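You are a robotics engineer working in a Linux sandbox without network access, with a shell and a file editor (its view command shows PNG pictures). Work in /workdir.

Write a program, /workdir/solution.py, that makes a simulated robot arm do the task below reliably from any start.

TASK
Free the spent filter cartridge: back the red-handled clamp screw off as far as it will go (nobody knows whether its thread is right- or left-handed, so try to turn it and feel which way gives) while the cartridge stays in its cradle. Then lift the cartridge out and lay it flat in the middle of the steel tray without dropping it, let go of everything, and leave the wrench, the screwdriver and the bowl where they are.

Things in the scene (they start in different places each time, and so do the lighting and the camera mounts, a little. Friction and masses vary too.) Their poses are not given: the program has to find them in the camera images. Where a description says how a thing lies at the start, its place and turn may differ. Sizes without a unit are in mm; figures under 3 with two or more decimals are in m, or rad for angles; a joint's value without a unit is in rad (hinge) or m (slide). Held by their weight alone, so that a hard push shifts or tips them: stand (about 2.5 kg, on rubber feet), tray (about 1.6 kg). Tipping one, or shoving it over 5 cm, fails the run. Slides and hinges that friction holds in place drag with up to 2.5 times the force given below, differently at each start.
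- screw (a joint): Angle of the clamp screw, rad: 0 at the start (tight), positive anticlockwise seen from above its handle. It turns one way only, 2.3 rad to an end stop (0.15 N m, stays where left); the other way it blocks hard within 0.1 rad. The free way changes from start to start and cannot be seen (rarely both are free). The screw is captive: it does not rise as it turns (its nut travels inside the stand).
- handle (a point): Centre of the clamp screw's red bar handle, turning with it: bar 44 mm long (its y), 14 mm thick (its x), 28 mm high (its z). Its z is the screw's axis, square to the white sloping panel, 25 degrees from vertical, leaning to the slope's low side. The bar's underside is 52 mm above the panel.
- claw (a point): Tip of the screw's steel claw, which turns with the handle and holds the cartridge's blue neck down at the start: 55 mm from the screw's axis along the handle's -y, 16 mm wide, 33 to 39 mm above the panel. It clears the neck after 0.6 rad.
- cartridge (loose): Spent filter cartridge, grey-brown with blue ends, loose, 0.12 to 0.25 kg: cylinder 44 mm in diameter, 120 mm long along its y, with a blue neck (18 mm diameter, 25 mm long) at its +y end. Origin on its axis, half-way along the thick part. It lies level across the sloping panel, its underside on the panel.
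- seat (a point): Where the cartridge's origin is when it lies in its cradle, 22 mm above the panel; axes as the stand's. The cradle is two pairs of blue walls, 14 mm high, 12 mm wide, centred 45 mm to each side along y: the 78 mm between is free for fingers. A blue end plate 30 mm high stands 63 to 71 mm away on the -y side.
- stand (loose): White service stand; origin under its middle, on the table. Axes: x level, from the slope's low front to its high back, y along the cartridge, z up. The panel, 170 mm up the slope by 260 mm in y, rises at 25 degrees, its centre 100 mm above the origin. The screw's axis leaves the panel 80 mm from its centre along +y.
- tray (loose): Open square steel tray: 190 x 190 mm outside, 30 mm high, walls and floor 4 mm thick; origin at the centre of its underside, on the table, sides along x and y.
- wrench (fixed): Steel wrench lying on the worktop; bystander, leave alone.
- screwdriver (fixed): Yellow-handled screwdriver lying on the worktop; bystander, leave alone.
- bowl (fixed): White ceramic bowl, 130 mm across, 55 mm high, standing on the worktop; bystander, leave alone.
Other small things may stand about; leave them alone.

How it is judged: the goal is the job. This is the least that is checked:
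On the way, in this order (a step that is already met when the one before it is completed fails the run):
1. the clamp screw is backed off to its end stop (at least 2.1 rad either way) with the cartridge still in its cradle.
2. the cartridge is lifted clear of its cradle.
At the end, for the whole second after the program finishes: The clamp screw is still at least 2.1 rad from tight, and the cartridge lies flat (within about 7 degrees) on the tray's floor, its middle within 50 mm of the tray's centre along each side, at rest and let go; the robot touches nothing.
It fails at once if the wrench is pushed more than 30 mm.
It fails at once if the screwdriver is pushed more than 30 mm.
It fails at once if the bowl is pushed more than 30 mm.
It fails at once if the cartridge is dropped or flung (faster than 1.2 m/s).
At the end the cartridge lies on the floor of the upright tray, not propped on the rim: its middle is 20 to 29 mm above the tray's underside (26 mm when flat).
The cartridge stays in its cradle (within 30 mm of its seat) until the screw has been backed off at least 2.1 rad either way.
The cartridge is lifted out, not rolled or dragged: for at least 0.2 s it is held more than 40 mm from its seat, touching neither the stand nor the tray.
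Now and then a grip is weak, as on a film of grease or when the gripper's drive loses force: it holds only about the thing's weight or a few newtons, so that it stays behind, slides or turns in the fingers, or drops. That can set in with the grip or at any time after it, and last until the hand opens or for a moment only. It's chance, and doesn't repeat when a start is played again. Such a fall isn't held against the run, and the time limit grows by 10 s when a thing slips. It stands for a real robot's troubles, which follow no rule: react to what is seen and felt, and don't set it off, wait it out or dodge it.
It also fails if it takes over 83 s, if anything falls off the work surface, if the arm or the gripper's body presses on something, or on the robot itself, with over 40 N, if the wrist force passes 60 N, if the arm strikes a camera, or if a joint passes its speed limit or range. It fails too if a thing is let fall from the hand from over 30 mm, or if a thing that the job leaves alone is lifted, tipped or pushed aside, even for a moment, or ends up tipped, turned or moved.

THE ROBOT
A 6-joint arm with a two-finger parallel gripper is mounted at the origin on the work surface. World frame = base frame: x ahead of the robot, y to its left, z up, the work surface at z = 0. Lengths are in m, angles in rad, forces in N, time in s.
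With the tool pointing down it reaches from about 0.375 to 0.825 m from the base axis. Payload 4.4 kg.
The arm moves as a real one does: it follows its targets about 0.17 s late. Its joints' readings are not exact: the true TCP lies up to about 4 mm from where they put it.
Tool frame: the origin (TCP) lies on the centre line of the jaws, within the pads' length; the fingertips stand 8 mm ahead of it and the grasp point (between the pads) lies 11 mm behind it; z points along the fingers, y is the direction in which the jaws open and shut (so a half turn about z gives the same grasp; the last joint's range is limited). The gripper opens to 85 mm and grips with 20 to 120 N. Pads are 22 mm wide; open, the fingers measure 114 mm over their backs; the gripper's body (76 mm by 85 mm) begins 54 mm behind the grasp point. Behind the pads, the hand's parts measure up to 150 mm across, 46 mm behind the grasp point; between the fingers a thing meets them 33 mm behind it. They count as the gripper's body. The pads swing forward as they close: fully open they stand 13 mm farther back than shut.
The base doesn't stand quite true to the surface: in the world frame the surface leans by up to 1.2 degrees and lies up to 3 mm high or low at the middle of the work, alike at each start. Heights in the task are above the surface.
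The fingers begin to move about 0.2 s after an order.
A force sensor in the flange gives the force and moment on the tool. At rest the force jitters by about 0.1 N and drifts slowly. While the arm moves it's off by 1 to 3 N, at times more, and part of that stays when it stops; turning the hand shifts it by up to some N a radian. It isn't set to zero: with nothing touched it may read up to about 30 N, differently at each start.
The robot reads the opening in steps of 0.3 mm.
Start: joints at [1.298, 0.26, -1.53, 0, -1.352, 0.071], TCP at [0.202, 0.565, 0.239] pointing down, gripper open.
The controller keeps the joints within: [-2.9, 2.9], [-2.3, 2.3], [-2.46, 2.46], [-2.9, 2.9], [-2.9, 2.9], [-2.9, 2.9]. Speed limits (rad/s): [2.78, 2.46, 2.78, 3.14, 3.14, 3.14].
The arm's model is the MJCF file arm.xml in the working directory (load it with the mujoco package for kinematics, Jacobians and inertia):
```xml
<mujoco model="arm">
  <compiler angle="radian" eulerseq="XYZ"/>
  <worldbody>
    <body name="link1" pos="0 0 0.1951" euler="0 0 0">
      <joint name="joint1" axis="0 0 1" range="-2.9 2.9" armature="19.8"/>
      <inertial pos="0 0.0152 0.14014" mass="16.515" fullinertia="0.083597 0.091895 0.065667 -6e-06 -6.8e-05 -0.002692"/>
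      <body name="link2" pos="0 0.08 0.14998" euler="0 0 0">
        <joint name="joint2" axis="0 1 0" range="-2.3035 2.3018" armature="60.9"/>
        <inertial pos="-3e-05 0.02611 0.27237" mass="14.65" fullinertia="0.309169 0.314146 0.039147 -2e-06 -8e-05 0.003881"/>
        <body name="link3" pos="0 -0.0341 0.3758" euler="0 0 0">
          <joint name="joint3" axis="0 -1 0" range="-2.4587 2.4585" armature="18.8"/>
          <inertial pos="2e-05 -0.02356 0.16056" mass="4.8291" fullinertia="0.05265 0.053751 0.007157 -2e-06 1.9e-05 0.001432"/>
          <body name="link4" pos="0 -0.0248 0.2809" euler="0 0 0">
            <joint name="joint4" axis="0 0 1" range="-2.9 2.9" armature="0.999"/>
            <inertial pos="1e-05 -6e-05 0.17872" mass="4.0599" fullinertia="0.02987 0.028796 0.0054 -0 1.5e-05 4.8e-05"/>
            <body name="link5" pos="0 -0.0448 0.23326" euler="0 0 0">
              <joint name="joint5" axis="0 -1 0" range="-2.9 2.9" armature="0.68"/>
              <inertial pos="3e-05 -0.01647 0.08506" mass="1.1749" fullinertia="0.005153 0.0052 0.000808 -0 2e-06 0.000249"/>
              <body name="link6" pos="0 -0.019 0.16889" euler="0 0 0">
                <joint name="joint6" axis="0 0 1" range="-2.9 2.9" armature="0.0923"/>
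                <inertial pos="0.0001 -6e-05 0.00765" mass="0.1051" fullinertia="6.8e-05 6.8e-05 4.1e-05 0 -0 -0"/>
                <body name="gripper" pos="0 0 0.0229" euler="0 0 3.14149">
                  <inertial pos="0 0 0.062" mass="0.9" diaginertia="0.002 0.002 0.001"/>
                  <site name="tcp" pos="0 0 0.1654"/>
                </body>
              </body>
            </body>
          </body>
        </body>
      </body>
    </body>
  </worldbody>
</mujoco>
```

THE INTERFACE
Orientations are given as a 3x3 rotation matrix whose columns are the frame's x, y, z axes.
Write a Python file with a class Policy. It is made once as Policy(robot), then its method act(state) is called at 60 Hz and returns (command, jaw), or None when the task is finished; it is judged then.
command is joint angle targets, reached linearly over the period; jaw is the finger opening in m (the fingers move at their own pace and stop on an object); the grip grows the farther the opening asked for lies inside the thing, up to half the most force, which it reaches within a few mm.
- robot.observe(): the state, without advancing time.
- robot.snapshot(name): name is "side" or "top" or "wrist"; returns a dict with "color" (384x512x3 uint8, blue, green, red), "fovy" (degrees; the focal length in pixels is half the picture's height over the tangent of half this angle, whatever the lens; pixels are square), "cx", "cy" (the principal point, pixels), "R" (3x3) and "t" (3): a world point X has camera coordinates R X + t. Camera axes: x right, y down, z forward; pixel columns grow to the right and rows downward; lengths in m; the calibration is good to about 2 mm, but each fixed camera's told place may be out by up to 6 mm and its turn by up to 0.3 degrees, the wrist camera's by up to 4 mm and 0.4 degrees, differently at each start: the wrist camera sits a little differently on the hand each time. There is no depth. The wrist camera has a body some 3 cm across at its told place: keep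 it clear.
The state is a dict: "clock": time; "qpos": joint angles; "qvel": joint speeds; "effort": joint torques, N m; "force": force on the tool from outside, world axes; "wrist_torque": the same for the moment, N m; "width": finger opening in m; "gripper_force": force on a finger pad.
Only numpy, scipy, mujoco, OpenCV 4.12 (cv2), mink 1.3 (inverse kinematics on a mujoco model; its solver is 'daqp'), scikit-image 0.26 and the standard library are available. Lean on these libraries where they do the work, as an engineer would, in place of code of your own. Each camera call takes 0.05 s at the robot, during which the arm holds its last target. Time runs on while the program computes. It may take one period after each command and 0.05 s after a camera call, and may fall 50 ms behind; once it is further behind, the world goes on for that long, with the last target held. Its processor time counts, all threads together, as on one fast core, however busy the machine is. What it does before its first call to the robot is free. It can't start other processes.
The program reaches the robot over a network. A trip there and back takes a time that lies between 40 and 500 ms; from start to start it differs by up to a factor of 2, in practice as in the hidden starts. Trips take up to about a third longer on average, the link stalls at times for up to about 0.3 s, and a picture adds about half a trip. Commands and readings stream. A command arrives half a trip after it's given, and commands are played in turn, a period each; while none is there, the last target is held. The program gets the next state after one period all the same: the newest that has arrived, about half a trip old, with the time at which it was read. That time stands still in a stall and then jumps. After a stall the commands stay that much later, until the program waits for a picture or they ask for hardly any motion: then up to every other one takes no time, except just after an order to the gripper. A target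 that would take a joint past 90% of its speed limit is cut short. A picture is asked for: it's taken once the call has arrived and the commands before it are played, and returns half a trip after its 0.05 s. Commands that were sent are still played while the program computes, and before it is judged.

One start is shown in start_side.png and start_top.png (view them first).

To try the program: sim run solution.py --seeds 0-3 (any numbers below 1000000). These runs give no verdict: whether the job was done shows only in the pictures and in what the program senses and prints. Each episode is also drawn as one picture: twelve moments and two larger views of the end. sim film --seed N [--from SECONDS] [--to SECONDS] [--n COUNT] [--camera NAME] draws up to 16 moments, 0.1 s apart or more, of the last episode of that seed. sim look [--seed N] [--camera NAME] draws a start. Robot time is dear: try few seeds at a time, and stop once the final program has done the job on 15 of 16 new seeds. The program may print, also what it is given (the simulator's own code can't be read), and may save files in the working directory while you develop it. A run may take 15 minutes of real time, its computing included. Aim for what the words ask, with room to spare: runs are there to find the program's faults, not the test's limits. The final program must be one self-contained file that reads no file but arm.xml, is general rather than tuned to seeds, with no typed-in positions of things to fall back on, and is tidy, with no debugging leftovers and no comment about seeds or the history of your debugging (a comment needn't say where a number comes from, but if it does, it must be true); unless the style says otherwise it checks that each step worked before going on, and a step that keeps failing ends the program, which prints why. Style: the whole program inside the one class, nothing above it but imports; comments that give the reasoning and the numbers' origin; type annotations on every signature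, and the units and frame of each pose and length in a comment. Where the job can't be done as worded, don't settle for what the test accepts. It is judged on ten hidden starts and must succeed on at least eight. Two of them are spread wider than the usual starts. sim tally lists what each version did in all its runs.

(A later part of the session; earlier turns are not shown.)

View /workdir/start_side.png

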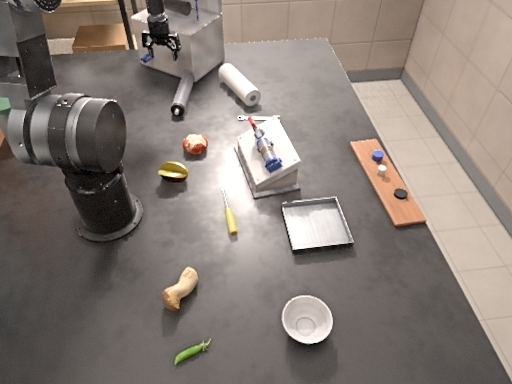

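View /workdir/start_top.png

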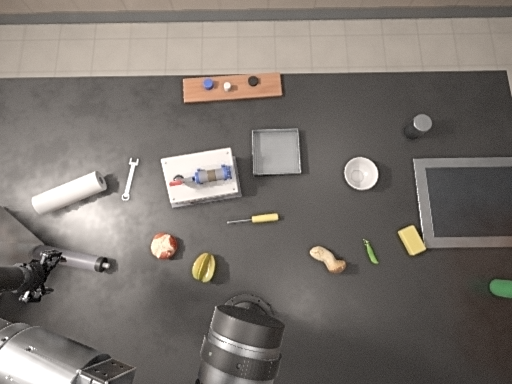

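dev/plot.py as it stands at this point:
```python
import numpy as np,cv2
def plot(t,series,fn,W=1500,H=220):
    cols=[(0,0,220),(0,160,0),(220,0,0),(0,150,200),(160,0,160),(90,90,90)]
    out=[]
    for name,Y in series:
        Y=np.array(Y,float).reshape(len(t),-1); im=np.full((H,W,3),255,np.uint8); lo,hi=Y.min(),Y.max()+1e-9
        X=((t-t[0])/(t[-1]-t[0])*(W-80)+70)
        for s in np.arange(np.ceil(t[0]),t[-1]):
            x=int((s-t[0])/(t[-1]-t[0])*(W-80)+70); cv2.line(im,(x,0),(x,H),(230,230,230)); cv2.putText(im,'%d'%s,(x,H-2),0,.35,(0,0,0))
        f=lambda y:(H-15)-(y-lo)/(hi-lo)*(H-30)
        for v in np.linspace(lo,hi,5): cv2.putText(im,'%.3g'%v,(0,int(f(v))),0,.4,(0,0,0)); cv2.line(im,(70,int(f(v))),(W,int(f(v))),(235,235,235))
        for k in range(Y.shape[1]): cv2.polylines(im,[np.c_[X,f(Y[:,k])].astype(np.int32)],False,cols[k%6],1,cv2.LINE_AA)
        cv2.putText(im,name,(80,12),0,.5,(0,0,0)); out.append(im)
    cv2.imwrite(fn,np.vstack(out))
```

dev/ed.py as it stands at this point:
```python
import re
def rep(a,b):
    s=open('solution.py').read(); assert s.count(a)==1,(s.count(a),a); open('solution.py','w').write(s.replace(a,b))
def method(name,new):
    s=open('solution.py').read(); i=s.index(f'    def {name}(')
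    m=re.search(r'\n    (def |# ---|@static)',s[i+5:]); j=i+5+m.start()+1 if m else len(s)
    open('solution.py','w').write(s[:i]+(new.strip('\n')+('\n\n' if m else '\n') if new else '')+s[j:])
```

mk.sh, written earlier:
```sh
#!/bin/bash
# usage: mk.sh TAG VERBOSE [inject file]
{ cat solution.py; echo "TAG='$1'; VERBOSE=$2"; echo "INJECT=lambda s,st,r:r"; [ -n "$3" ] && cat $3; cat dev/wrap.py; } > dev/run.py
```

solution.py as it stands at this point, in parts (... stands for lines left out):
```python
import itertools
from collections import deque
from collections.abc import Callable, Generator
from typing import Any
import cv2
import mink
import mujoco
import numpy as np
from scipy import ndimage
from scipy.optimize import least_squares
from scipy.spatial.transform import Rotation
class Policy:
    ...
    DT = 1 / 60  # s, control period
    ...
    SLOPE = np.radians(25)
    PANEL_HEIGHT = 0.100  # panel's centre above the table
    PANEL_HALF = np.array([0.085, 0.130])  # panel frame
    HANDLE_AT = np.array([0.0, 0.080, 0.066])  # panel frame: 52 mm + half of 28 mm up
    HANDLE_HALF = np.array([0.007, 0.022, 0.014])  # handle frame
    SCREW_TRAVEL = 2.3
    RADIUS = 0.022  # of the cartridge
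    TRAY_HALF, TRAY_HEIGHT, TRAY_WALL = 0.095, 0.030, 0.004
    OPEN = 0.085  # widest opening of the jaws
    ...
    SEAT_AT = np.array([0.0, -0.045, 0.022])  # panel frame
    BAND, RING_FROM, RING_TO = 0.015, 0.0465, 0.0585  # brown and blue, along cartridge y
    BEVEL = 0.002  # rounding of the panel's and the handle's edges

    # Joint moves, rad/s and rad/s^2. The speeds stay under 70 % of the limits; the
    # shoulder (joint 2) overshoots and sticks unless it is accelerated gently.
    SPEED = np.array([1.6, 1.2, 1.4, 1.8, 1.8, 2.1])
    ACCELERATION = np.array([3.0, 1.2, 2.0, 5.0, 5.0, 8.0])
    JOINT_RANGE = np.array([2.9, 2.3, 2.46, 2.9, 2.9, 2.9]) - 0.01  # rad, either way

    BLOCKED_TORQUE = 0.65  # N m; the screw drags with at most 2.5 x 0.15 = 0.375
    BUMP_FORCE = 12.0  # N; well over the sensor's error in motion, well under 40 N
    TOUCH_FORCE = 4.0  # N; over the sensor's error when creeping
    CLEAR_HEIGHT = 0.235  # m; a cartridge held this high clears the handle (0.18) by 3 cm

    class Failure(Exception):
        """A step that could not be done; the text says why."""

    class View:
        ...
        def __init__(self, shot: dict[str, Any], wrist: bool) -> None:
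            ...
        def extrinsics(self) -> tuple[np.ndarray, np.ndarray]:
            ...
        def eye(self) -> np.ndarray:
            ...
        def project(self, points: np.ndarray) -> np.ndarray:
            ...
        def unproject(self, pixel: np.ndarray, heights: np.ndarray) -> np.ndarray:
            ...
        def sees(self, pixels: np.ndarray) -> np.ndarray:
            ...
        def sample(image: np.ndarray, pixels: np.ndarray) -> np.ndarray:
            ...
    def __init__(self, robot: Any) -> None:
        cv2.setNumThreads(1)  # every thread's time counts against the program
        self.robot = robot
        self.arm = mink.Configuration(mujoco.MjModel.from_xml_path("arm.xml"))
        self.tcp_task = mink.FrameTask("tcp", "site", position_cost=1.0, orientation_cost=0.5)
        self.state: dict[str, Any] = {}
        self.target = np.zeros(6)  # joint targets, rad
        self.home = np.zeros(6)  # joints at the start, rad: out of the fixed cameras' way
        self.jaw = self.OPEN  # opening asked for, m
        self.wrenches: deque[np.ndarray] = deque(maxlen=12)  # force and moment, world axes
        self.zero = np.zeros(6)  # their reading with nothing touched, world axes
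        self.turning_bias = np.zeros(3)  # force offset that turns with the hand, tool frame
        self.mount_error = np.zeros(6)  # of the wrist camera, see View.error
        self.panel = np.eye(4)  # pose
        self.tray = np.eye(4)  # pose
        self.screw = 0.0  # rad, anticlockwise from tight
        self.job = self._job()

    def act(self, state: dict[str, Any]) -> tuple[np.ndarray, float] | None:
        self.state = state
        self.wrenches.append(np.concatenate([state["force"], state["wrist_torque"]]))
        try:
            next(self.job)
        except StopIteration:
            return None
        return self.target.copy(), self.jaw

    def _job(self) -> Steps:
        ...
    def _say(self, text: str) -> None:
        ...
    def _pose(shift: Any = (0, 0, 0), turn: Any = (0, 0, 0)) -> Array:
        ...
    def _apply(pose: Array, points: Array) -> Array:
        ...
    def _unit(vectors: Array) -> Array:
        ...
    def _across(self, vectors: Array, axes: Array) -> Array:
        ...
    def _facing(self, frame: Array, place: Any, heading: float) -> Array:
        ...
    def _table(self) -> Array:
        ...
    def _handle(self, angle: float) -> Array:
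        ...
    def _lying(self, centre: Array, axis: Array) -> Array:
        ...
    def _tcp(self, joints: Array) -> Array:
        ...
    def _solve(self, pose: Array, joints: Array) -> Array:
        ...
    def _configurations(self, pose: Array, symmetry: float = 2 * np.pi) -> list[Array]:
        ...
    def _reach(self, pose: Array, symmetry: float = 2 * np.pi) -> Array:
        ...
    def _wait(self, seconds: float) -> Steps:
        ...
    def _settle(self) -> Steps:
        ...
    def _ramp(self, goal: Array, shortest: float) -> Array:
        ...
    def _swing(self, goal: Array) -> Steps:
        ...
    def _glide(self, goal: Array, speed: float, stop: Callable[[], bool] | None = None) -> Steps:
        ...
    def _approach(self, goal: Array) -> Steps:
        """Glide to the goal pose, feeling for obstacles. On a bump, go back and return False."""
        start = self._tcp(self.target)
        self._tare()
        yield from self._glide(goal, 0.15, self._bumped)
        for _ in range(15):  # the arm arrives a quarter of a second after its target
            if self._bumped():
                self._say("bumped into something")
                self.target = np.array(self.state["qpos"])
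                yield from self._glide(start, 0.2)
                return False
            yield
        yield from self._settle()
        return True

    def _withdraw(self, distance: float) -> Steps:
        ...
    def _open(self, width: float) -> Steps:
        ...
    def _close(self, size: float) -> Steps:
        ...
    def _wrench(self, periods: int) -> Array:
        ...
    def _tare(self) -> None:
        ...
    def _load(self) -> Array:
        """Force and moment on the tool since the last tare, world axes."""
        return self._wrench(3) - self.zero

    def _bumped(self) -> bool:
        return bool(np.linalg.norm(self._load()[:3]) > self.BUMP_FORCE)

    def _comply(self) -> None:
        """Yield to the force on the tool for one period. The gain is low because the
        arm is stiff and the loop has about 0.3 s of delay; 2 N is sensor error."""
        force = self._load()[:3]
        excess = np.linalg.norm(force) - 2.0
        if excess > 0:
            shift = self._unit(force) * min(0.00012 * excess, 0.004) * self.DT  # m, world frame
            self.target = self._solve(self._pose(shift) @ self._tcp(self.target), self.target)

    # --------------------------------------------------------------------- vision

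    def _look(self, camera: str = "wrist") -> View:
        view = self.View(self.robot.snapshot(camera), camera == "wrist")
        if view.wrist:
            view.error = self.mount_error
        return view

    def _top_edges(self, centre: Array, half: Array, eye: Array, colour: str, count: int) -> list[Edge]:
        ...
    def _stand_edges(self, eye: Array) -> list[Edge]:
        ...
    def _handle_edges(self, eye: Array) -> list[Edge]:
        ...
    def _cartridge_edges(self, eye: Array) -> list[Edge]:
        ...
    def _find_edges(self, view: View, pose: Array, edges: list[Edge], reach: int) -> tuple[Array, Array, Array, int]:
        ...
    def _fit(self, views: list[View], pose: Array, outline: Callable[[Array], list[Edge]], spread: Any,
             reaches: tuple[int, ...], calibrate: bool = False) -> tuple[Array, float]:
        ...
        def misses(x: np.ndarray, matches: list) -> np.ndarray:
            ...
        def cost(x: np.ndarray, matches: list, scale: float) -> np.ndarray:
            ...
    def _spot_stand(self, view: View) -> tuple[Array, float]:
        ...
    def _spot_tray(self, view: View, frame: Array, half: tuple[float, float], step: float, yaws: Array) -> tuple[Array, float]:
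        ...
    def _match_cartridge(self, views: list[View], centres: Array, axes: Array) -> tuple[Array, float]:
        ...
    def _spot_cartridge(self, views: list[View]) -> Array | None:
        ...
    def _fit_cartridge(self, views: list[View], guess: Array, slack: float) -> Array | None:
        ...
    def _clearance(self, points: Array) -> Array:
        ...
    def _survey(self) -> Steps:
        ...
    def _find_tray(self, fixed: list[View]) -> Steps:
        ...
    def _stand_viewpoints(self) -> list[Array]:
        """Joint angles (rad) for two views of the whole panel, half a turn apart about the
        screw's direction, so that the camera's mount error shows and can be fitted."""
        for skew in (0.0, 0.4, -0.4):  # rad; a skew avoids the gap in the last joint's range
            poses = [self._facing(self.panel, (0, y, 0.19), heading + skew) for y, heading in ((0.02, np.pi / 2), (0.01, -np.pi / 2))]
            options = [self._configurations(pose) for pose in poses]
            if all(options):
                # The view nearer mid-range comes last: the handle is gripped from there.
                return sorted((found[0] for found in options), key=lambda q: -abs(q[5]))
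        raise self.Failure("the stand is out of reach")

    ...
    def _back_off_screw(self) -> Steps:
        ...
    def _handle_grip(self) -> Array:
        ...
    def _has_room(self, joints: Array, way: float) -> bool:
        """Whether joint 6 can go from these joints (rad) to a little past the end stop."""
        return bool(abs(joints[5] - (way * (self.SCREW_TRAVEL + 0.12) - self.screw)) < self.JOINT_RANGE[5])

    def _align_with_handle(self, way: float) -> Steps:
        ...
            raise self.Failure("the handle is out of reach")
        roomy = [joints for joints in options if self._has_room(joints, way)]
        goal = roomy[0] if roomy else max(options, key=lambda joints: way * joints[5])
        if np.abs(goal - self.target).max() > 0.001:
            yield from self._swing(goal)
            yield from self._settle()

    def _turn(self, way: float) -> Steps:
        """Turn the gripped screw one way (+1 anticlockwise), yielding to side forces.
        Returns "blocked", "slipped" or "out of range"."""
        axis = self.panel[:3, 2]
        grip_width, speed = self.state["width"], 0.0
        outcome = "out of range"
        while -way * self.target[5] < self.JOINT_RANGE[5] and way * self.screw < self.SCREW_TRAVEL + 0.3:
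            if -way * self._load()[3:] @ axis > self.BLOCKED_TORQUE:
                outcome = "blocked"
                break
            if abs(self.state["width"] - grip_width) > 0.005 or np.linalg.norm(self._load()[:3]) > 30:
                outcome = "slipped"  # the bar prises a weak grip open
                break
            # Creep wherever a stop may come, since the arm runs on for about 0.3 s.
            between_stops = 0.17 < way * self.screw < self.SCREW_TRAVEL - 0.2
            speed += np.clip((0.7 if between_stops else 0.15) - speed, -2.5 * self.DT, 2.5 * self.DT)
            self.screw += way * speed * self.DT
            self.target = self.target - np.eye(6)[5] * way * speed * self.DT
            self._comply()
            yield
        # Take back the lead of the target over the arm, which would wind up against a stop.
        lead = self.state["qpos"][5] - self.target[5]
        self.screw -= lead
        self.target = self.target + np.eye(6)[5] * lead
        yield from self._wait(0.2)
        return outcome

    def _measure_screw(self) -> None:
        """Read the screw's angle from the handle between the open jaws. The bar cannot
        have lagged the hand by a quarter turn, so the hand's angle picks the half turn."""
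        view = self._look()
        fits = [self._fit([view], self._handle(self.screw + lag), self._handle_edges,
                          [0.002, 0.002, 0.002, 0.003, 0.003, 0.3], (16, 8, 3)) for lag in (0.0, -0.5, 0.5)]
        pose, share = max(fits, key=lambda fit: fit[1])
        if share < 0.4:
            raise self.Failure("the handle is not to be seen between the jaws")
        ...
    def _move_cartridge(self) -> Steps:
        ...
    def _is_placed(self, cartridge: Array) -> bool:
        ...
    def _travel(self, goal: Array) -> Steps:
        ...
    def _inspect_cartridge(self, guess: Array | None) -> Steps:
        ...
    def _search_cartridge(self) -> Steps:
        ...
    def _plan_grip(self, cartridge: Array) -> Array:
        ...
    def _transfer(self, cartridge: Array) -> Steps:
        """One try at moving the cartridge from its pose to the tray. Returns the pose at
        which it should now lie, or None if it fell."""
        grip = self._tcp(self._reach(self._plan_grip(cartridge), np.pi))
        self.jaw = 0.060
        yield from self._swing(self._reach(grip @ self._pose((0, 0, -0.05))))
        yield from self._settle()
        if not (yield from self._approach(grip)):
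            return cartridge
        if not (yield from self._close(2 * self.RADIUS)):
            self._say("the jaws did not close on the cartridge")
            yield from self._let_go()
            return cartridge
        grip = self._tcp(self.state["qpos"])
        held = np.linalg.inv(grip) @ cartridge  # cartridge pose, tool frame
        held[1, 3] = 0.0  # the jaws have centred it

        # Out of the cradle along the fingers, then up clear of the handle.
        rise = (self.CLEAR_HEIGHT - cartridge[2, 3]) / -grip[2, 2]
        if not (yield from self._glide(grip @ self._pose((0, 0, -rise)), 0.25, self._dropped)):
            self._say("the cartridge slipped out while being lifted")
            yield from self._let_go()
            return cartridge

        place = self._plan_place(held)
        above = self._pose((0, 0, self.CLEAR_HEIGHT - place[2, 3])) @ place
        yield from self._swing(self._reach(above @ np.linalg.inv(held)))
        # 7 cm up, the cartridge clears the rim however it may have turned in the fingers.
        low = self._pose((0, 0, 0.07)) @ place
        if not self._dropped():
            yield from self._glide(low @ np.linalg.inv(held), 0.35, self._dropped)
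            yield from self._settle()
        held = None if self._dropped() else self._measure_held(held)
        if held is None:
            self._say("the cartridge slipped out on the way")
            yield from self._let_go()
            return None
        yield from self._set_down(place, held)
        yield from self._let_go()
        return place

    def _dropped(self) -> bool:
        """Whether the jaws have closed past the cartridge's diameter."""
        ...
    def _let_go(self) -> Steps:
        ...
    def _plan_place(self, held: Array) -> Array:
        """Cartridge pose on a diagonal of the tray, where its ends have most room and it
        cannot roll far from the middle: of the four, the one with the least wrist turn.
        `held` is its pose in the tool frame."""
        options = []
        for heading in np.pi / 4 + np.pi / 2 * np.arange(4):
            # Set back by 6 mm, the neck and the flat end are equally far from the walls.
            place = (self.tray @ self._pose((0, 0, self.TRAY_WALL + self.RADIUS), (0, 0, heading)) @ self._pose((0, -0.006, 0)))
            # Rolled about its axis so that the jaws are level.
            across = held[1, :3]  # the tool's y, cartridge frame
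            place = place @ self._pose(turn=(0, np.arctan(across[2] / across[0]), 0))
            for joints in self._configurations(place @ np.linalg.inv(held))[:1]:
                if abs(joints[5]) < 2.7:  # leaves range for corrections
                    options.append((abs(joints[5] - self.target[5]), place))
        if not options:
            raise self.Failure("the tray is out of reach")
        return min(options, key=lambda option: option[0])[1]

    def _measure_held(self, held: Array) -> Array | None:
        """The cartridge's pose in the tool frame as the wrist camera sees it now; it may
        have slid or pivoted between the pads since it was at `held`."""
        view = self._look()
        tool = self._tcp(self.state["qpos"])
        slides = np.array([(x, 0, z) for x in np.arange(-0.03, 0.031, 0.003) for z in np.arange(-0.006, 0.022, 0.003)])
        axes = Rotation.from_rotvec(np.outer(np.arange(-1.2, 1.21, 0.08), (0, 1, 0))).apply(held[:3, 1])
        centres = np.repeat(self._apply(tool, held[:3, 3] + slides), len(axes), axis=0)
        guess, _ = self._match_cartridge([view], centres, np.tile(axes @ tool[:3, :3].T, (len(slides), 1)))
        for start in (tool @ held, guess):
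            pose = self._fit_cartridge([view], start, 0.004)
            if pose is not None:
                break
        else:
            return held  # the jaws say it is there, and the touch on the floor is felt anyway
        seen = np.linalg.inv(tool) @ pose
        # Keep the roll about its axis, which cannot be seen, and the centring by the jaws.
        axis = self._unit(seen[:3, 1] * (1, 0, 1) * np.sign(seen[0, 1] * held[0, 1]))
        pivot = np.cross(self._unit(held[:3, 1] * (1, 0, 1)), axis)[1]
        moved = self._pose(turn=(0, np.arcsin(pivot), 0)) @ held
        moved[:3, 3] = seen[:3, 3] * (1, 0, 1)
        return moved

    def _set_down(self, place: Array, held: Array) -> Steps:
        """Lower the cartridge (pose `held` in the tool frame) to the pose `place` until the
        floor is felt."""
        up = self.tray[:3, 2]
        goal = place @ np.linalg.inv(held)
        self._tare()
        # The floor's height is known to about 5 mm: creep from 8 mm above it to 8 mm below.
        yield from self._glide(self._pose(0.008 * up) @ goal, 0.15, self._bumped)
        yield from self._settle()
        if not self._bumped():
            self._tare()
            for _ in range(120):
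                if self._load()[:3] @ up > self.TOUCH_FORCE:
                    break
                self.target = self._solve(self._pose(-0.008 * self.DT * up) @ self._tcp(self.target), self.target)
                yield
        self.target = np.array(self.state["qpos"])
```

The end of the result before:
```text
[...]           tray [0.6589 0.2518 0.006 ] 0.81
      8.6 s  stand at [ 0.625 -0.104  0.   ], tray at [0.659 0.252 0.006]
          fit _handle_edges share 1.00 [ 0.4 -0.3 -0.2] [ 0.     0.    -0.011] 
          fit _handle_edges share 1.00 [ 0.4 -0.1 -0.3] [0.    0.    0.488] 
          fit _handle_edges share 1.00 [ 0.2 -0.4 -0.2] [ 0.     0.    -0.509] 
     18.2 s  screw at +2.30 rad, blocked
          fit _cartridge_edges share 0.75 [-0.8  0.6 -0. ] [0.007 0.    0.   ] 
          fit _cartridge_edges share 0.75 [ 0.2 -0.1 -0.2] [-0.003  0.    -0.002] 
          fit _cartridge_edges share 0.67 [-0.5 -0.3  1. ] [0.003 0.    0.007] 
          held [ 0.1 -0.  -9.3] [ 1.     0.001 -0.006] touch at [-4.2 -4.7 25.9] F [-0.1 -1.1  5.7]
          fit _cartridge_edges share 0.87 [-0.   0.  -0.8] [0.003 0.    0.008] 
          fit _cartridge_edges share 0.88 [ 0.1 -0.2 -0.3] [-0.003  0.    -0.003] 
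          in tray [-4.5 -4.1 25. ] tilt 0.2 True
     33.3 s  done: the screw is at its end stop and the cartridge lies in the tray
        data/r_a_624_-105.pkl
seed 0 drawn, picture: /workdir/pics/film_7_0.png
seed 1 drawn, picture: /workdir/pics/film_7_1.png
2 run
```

```bash
cd /workdir; cat > dev/pl.py <<'E'
import sys;sys.path.insert(0,'dev')
from plot import *
import pickle
d=pickle.load(open(sys.argv[1],'rb'));t0,t1=map(float,sys.argv[2:4]);L=[l for l in d['log'] if t0<=l[0]['clock']<=t1]
t=np.array([l[0]['clock'] for l in L]);g=lambda k:np.array([l[0][k] for l in L]);c=lambda k:np.array([l[k] for l in L])
R=d['panel'][:3,:3]; p=d['panel'][:3,3]
plot(t,[('tcp panel',(c(5)[:,:3,3]-p)@R*1e3),('tcp-target mm',np.clip((c(5)[:,:3,3]-c(6)[:,:3,3])@R*1e3,-4,4)),('F panel',c(4)[:,:3]@R),('Tz',c(4)[:,3:]@R[:,2]),('screw,q6',np.c_[c(3),g('qpos')[:,5]]),('width',np.c_[g('width'),c(2)]*1e3),('grip',g('gripper_force'))],'m.png',H=190)
E
python dev/pl.py data/r_a_596_61.pkl 8 35
```

View /workdir/m.png

View /workdir/pics/film_7_0.png

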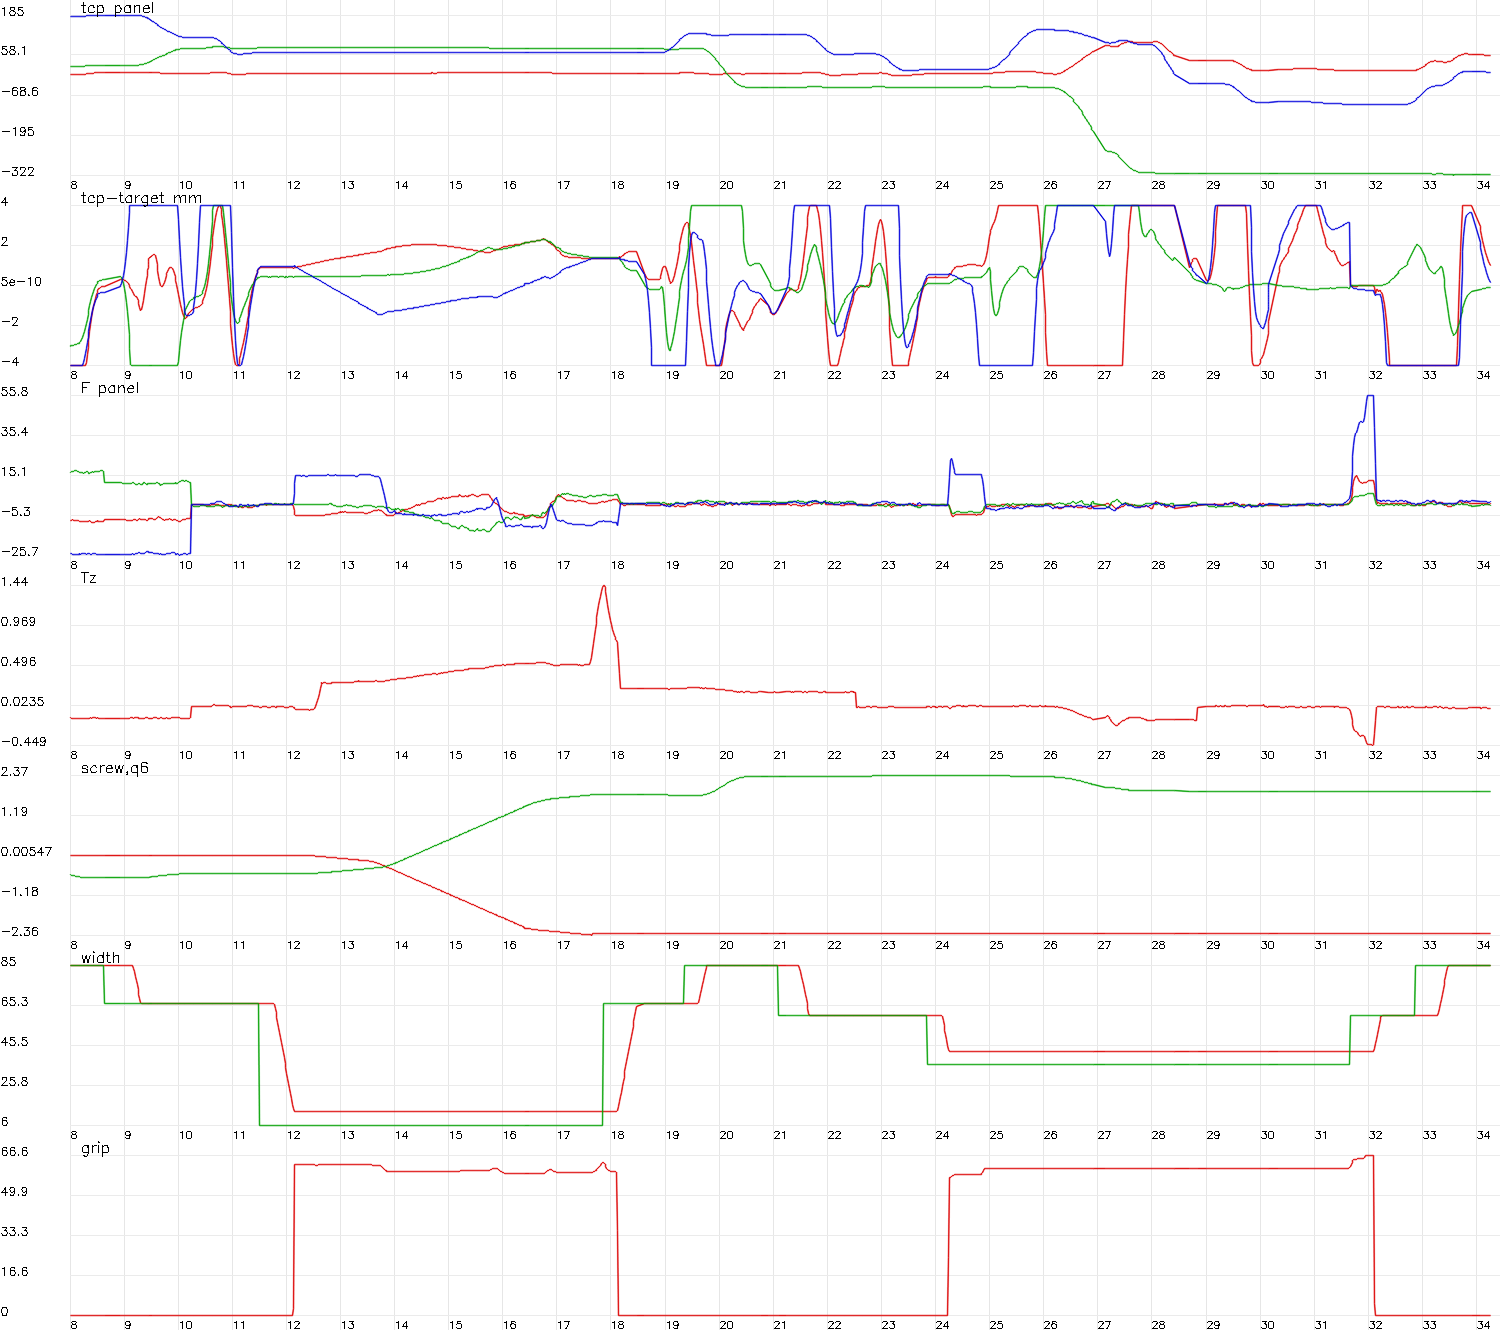

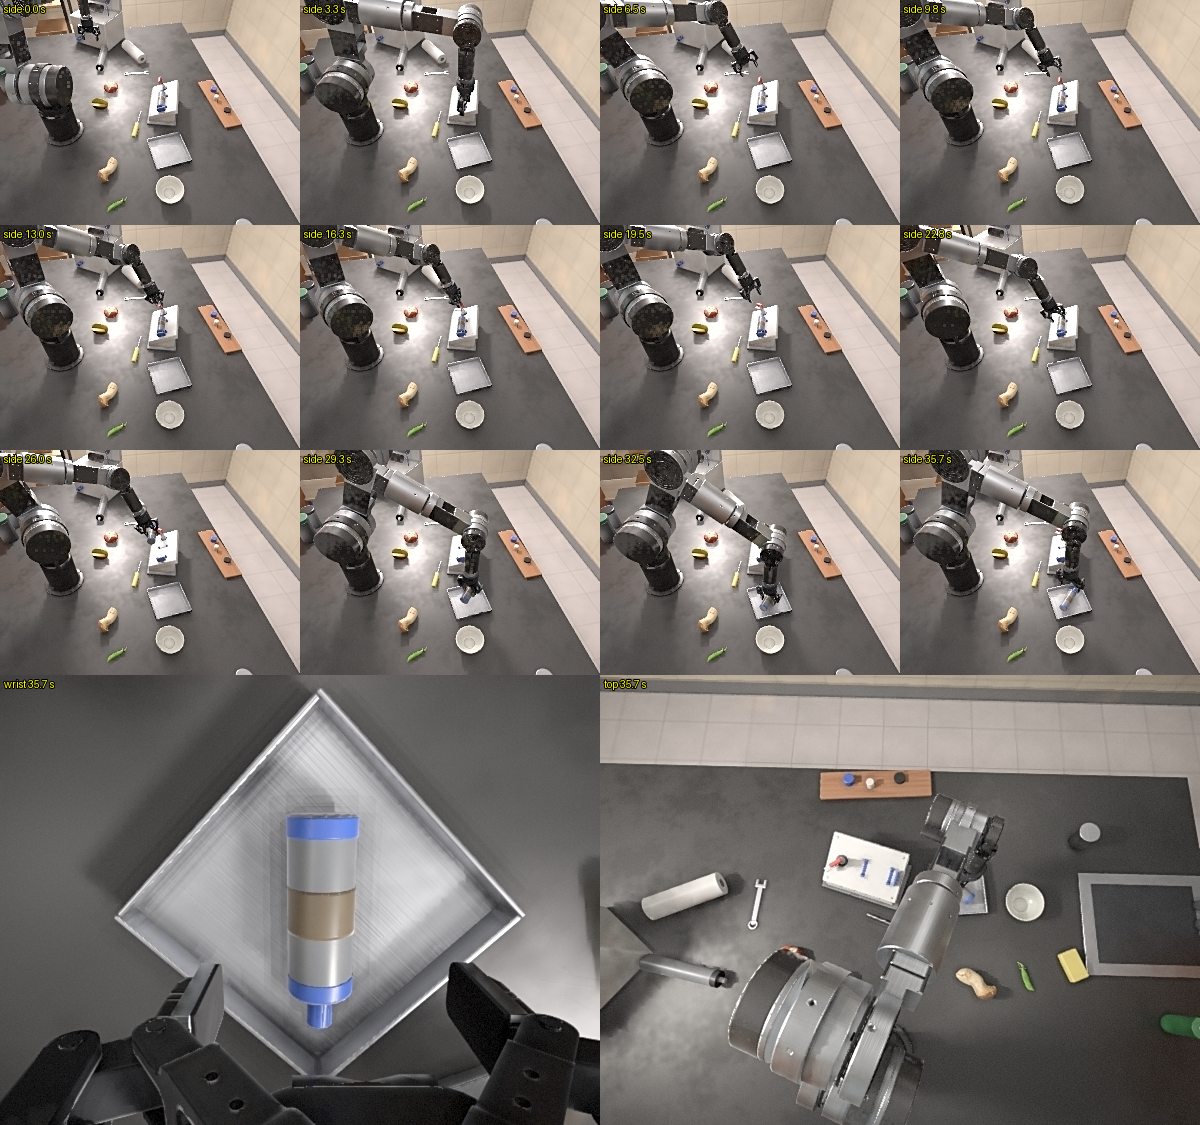

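```bash
cd /workdir; cat > dev/pl2.py <<'E'
import sys;sys.path.insert(0,'dev')
from plot import *
import pickle
d=pickle.load(open(sys.argv[1],'rb'));t0,t1=map(float,sys.argv[2:4]);L=[l for l in d['log'] if t0<=l[0]['clock']<=t1]
t=np.array([l[0]['clock'] for l in L]);g=lambda k:np.array([l[0][k] for l in L]);c=lambda k:np.array([l[k] for l in L])
S=[('q%d meas,cmd mrad'%(j+1),np.clip((np.c_[g('qpos')[:,j],c(1)[:,j]]-g('qpos')[-1,j])*1e3,-40,40)) for j in(0,1,2)]
plot(t,S+[('z',np.clip((np.c_[c(5)[:,2,3],c(6)[:,2,3]]-c(5)[-1,2,3])*1e3,-20,20)),('F',c(4)[:,:3]),('eff',g('effort')[:,:3]-g('effort')[-1,:3])],sys.argv[4],H=200,W=1000)
E
python dev/pl2.py data/r_a_596_61.pkl 29.2 32.1 a.png; python dev/pl2.py data/r_a_596_61.pkl 21.5 24.6 b.png;python -c "
import cv2,numpy as np
cv2.imwrite('m.png',np.hstack([cv2.imread('a.png'),cv2.imread('b.png')]))"; python dev/pl.py data/r_a_624_-105.pkl 8 35; cp m.png m2.png; python -c "
import cv2,numpy as np
cv2.imwrite('m.png',np.hstack([cv2.imread('a.png'),cv2.imread('b.png')]))"
```

View /workdir/m.png

View /workdir/m2.png

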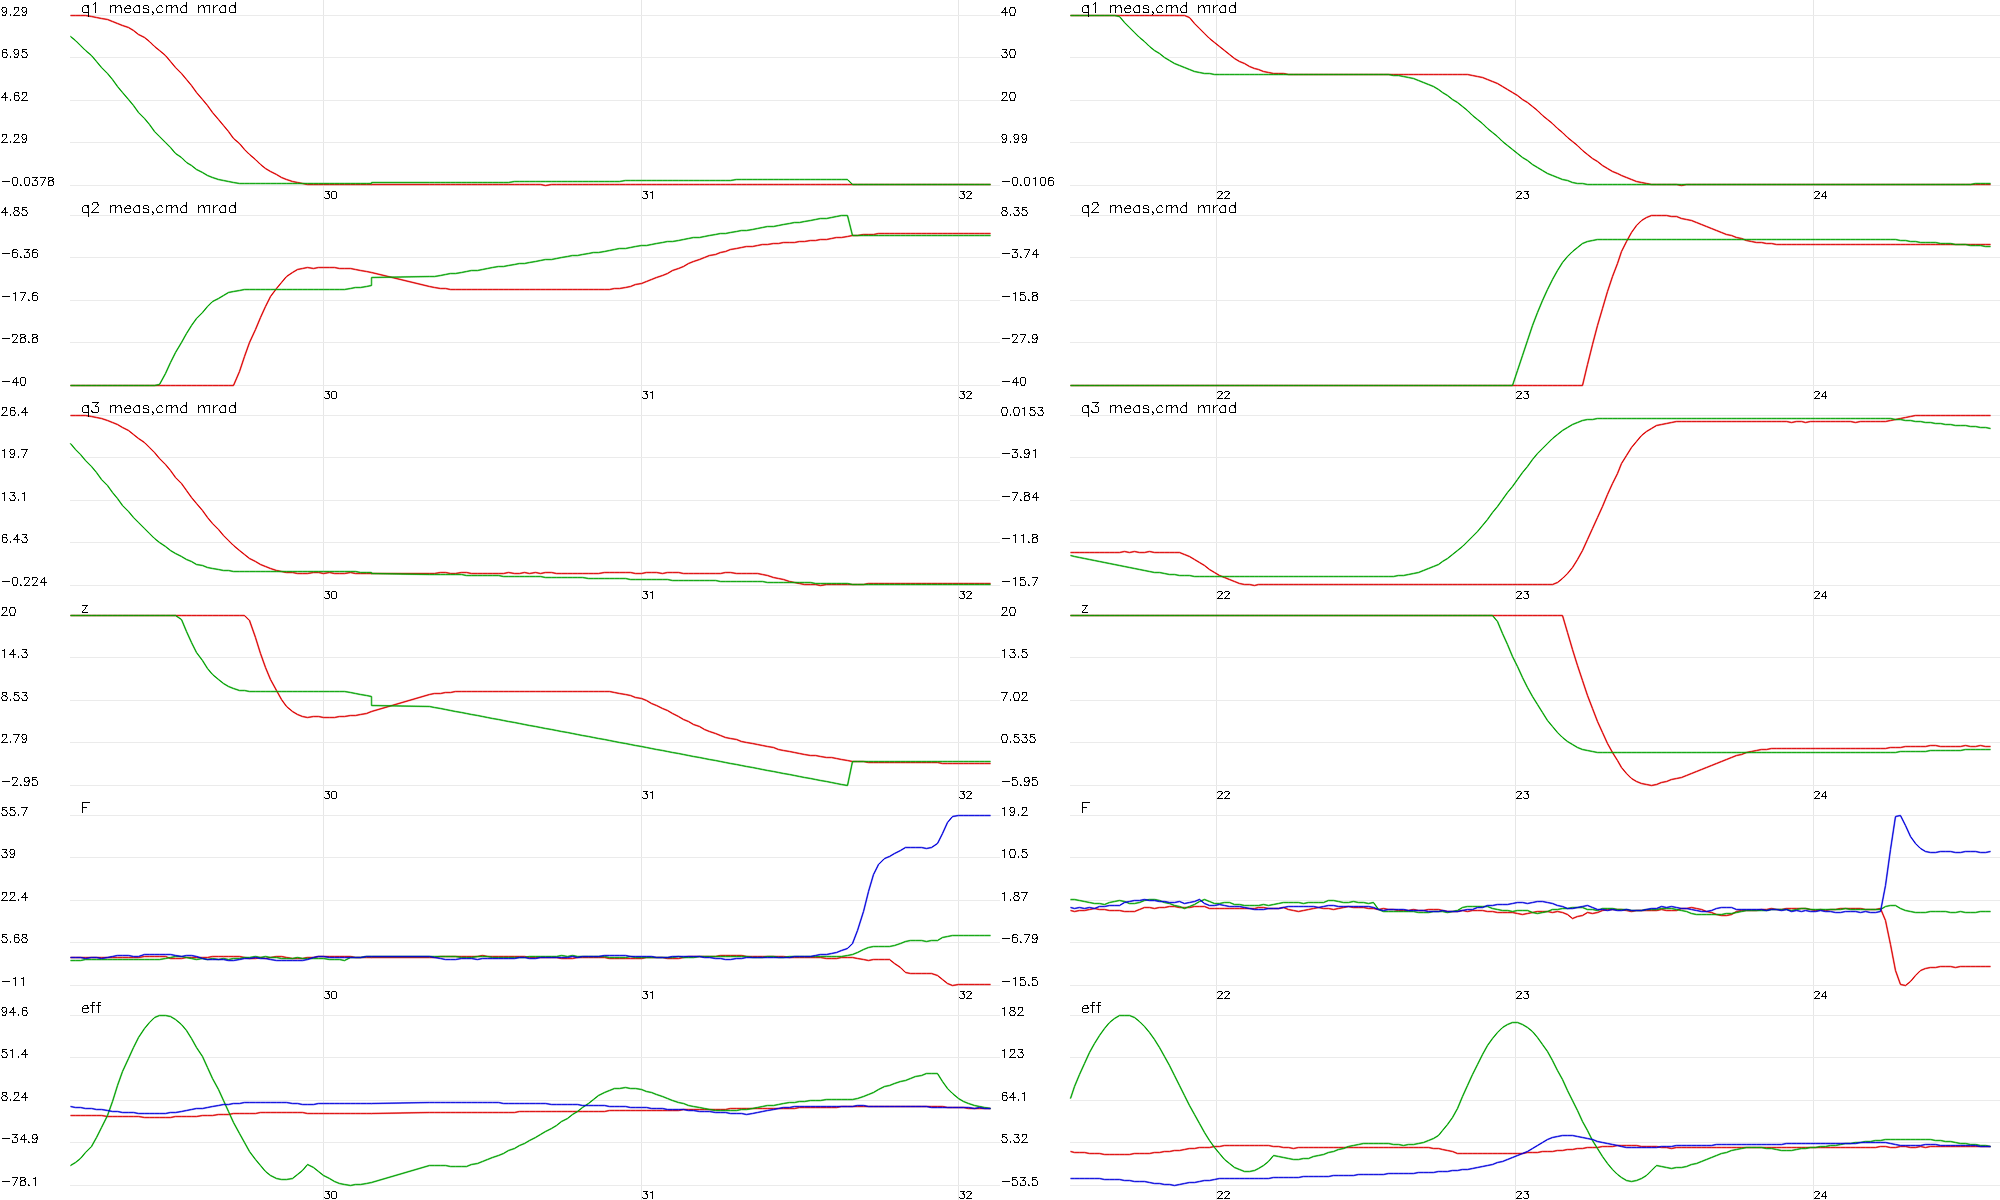

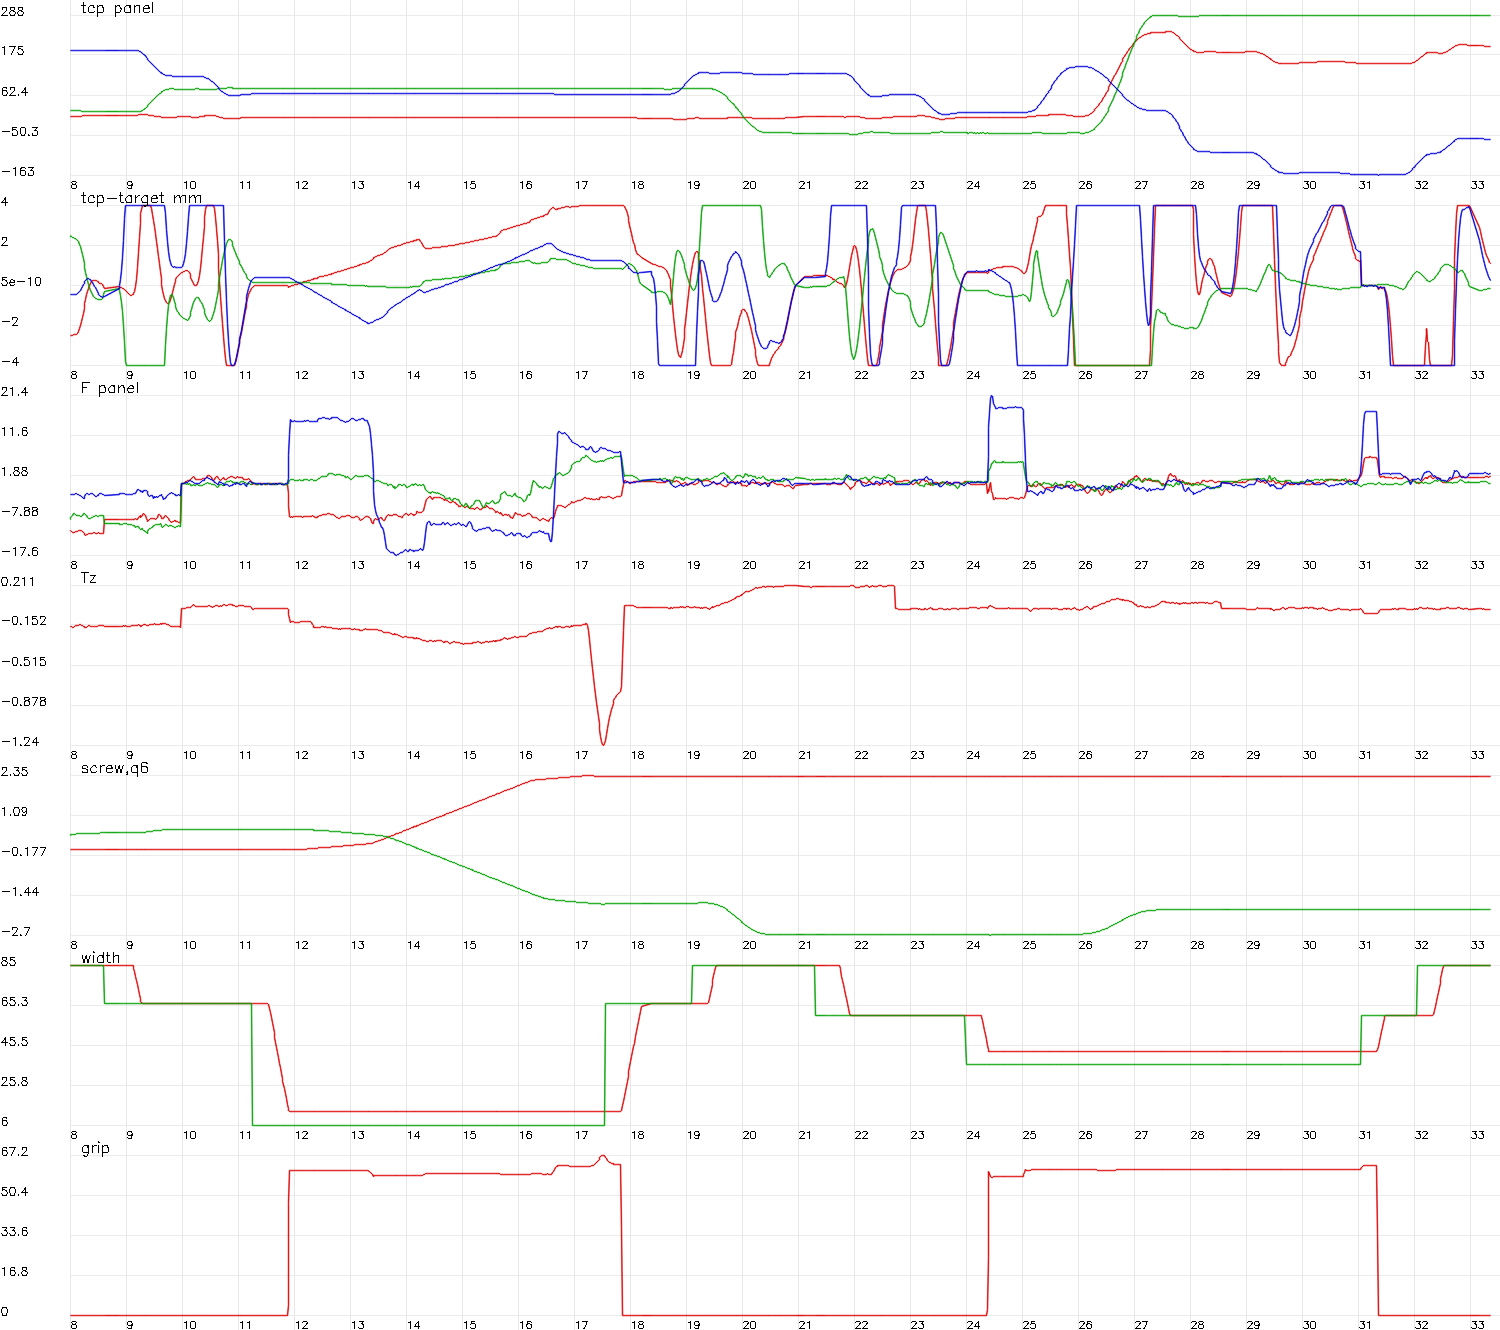

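```bash
cd /workdir; cat > /tmp/e.py <<'E'
import sys; sys.path.insert(0,'dev')
from ed import *
rep('''    JOINT_RANGE = np.array([2.9, 2.3, 2.46, 2.9, 2.9, 2.9]) - 0.01  # rad, either way
''','''    # Joint ranges, rad either way, a little inside the controller's. Poses are planned
    # with joint 6 well inside, since straight moves from them turn it somewhat.
    JOINT_RANGE = np.array([2.89, 2.29, 2.455, 2.89, 2.89, 2.65])
    WRIST_RANGE = 2.89  # rad, joint 6 while it turns the screw
''')
rep("- self.screw)) < self.JOINT_RANGE[5])","- self.screw)) < self.WRIST_RANGE)")
rep("    TOUCH_FORCE = 4.0 ","    TOUCH_FORCE = 3.0 ")
rep('''        self.state = state
''','''        self.fresh = state["clock"] != self.state.get("clock")
        self.state = state
''')
rep('''        self.target = np.zeros(6)  # joint''','''        self.fresh = True  # False while the link stalls and the state is an old one
        self.target = np.zeros(6)  # joint''')
rep('''        yield from self._glide(goal, 0.15, self._bumped)
''','''        yield from self._glide(goal, 0.065, self._bumped)  # any faster, the shoulder overshoots
''')
method('_comply','''
    def _comply(self) -> None:
        """Yield for one period to a side force on the tool. The gain is low because the arm
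        is stiff and the loop has about 0.3 s of delay. Up to 6 N is let be: it may be
        sensor error, and the stand's feet hold it easily."""
        tool = self._tcp(self.target)
        force = (tool[:3, :3].T @ self._load()[:3]) * (1, 1, 0)  # tool frame
        excess = np.linalg.norm(force) - 6.0
        if excess > 0:
            shift = self._unit(force) * min(0.00015 * excess, 0.003) * self.DT  # m, tool frame
            self.target = self._solve(tool @ self._pose(shift), self.target)
''')
method('_turn','''
    def _turn(self, way: float) -> Steps:
        """Turn the gripped screw one way (+1 anticlockwise), yielding to side forces.
        Returns "blocked", "slipped" or "out of range"."""
        grip_width, speed = self.state["width"], 0.0
        torques: deque[float] = deque(maxlen=40)  # N m, against the turn
        outcome = "out of range"
        while -way * self.target[5] < self.WRIST_RANGE and way * self.screw < self.SCREW_TRAVEL + 0.3:
            # The sensor's offset wanders by 0.2 N m over the turn, so a stop must also come as a sudden rise.
            torques.append(-way * self._load()[3:] @ self.panel[:3, 2])
            if torques[-1] > max(self.BLOCKED_TORQUE, min(torques) + 0.3):
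                outcome = "blocked"
                break
            if abs(self.state["width"] - grip_width) > 0.005 or np.linalg.norm(self._load()[:3]) > 40:
                outcome = "slipped"  # the bar prises a weak grip open
                break
            # Creep wherever a stop may come, since the arm runs on for about 0.3 s.
            between_stops = 0.17 < way * self.screw < self.SCREW_TRAVEL - 0.2
            if self.fresh or between_stops:
                speed += np.clip((0.7 if between_stops else 0.12) - speed, -2.5 * self.DT, 2.5 * self.DT)
                self.screw += way * speed * self.DT
                self.target = self.target - np.eye(6)[5] * way * speed * self.DT
                self._comply()
            yield
        # Take back the lead of the target over the arm, which would wind up against a stop.
        lead = self.state["qpos"][5] - self.target[5]
        self.screw -= lead
        self.target = self.target + np.eye(6)[5] * lead
        yield from self._wait(0.2)
        return outcome
''')
method('_set_down','''
    def _set_down(self, place: Array, held: Array) -> Steps:
        """Lower the cartridge (pose `held` in the tool frame) towards the pose `place` until
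        the floor is felt. Returns False if it slips out or meets something too early."""
        up, goal = self.tray[:3, 2], place @ np.linalg.inv(held)
        height, speed = (self._tcp(self.target)[:3, 3] - goal[:3, 3]) @ up, 0.0  # m above the goal, m/s
        yield from self._glide(self._pose(height * up) @ goal, 0.1)
        self._tare()
        forces: deque[float] = deque(maxlen=45)  # N, upward
        # The floor's height is known to about 5 mm. The arm presses with some 25 N for each
        # mm that its target runs on, so it slows down to 2.5 mm/s and halts in a stall.
        while height > -0.008:
            forces.append(self._load()[:3] @ up)
            if height < 0.012 and forces[-1] - min(forces) > self.TOUCH_FORCE:
                break
            if self._dropped() or self._bumped():
                self.target = np.array(self.state["qpos"])
                return False
            if self.fresh:
                speed = min(np.clip(1.5 * (height - 0.004), 0.0025, 0.05), speed + 0.15 * self.DT)
                height -= speed * self.DT
                self.target = self._solve(self._pose(height * up) @ goal, self.target)
            yield
        self.target = self._solve(self._pose(0.0005 * up) @ self._tcp(self.state["qpos"]), self.target)
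        return True
''')
rep('''        low = self._pose((0, 0, 0.07)) @ place
        if not self._dropped():
            yield from self._glide(low @ np.linalg.inv(held), 0.35, self._dropped)
            yield from self._settle()
        held = None if self._dropped() else self._measure_held(held)
        if held is None:
            self._say("the cartridge slipped out on the way")
            yield from self._let_go()
            return None
        yield from self._set_down(place, held)
        yield from self._let_go()
        return place
''','''        low = self._pose((0, 0, 0.07)) @ place
        for _ in range(3):
            if not self._dropped():
                yield from self._glide(low @ np.linalg.inv(held), 0.35, self._dropped)
                yield from self._settle()
            if self._dropped():
                self._say("the cartridge slipped out on the way")
                yield from self._let_go()
                return None
            held = self._measure_held(held)
            if (yield from self._set_down(place, held)):
                yield from self._let_go()
                return place
        raise self.Failure("something keeps the cartridge from reaching the tray's floor")
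''')
rep("def _measure_held(self, held: Array) -> Array | None:","def _measure_held(self, held: Array) -> Array:")
rep('''            for joints in self._configurations(place @ np.linalg.inv(held))[:1]:
                if abs(joints[5]) < 2.7:  # leaves range for corrections
                    options.append((abs(joints[5] - self.target[5]), place))
''','''            for joints in self._configurations(place @ np.linalg.inv(held)):
                options.append((abs(joints[5] - self.target[5]), place))
''')
rep("for skew in (0.0, 0.4, -0.4):","for skew in (0.0, 0.3, -0.3, 0.55, -0.55):")
E
python /tmp/e.py; dev/mk.sh b 0; sim run dev/run.py --seeds 2-7
```

```text
seed 2: ran (47.4 s, 0.2 s of it while the program computed)
  peaks (forces smoothed over 0.04 s; joint_speed as a share of its limit): {'wrist_N': 20.93, 'joint_speed': 0.66}
  printed:
      8.4 s  stand at [0.504 0.08  0.001], tray at [ 0.696 -0.172 -0.002]
     13.8 s  blocked at -0.10 rad: turning the other way
     14.4 s  screw at -0.08 rad, blocked
     26.1 s  screw at +2.30 rad, blocked
          held [-0.8  0.  -5.1] [ 0.999 -0.     0.032] touch at [-4.1  4.2 26.8] F [-0.1 -0.1  3.7]
          in tray [-3.4  4.2 25.1] tilt -0.3 True
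     45.9 s  done: the screw is at its end stop and the cartridge lies in the tray
        data/r_b_503_79.pkl
seed 3: ran (46.55 s, 0.71 s of it while the program computed)
  peaks (forces smoothed over 0.04 s; joint_speed as a share of its limit): {'wrist_N': 20.2, 'joint_speed': 0.66}
  printed:
      8.1 s  stand at [ 0.633 -0.201 -0.   ], tray at [0.625 0.251 0.006]
     13.5 s  blocked at -0.10 rad: turning the other way
     14.1 s  screw at -0.08 rad, blocked
     25.6 s  screw at +2.30 rad, blocked
          held [-0.8  0.  -9.8] [1.    0.    0.014] touch at [-3.9 -4.2 26.2] F [-1.2  0.6  2.9]
          in tray [-3.6 -3.9 24.2] tilt -0.7 True
     44.9 s  done: the screw is at its end stop and the cartridge lies in the tray
        data/r_b_632_-202.pkl
seed 4: ran (47.49 s, 0.57 s of it while the program computed)
  peaks (forces smoothed over 0.04 s; joint_speed as a share of its limit): {'wrist_N': 19.89, 'joint_speed': 0.66}
  printed:
      9.3 s  stand at [0.582 0.166 0.   ], tray at [ 0.603 -0.241 -0.003]
     14.8 s  blocked at -0.11 rad: turning the other way
     15.4 s  screw at -0.08 rad, blocked
     24.4 s  screw at +2.31 rad, blocked
          held [-0.1  0.  -9.5] [ 1.    -0.    -0.018] touch at [-4.2  4.1 23. ] F [-1.1 -0.7  3.3]
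          in tray [-3.8  4.3 21.7] tilt -0.5 True
     46.0 s  done: the screw is at its end stop and the cartridge lies in the tray
        data/r_b_581_165.pkl
seed 5: ran (39.61 s, 0.71 s of it while the program computed)
  peaks (forces smoothed over 0.04 s; joint_speed as a share of its limit): {'wrist_N': 18.57, 'joint_speed': 0.66}
  printed:
      8.3 s  stand at [ 0.632 -0.293 -0.005], tray at [0.616 0.105 0.001]
     19.6 s  screw at +2.33 rad, blocked
          held [-0.2  0.  -5.3] [1.    0.    0.002] touch at [-4.  -4.2 26.1] F [-1.3  0.3  4.4]
          in tray [-3.8 -3.9 25.1] tilt -0.1 True
     38.1 s  done: the screw is at its end stop and the cartridge lies in the tray
        data/r_b_631_-295.pkl
seed 6: ran (49.17 s, 0.32 s of it while the program computed)
  peaks (forces smoothed over 0.04 s; joint_speed as a share of its limit): {'wrist_N': 20.59, 'joint_speed': 0.66}
  printed:
      8.7 s  stand at [0.573 0.134 0.006], tray at [ 0.617 -0.151  0.003]
     14.3 s  blocked at -0.12 rad: turning the other way
     15.0 s  screw at -0.08 rad, blocked
     27.0 s  screw at +2.29 rad, blocked
          held [ -0.6   0.  -10.5] [ 1.     0.001 -0.01 ] touch at [-4.3  4.2 25.1] F [ 0.2 -0.3  2.4]
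          in tray [-4.1  4.6 23.9] tilt -0.2 True
     47.6 s  done: the screw is at its end stop and the cartridge lies in the tray
        data/r_b_572_133.pkl
seed 7: ran (47.1 s)
  peaks (forces smoothed over 0.04 s; joint_speed as a share of its limit): {'wrist_N': 20.12, 'joint_speed': 0.66}
  printed:
      7.7 s  stand at [ 0.597 -0.15  -0.   ], tray at [0.551 0.15  0.002]
     12.3 s  screw at +0.00 rad, slipped
     14.8 s  blocked at -0.11 rad: turning the other way
     15.4 s  screw at -0.08 rad, blocked
     26.8 s  screw at +2.30 rad, blocked
          held [ -0.1  -0.  -10.5] [ 1.    -0.    -0.005] touch at [-4.2 -4.1 27.9] F [-1.5 -0.3  4.6]
          in tray [-4.7 -4.1 26. ] tilt -0.9 True
     45.6 s  done: the screw is at its end stop and the cartridge lies in the tray
        data/r_b_596_-151.pkl
seed 2 drawn, picture: /workdir/pics/film_13_2.png
seed 3 drawn, picture: /workdir/pics/film_13_3.png
seed 4 drawn, picture: /workdir/pics/film_13_4.png
seed 5 drawn, picture: /workdir/pics/film_13_5.png
seed 6 drawn, picture: /workdir/pics/film_13_6.png
seed 7 drawn, picture: /workdir/pics/film_13_7.png
6 run
```

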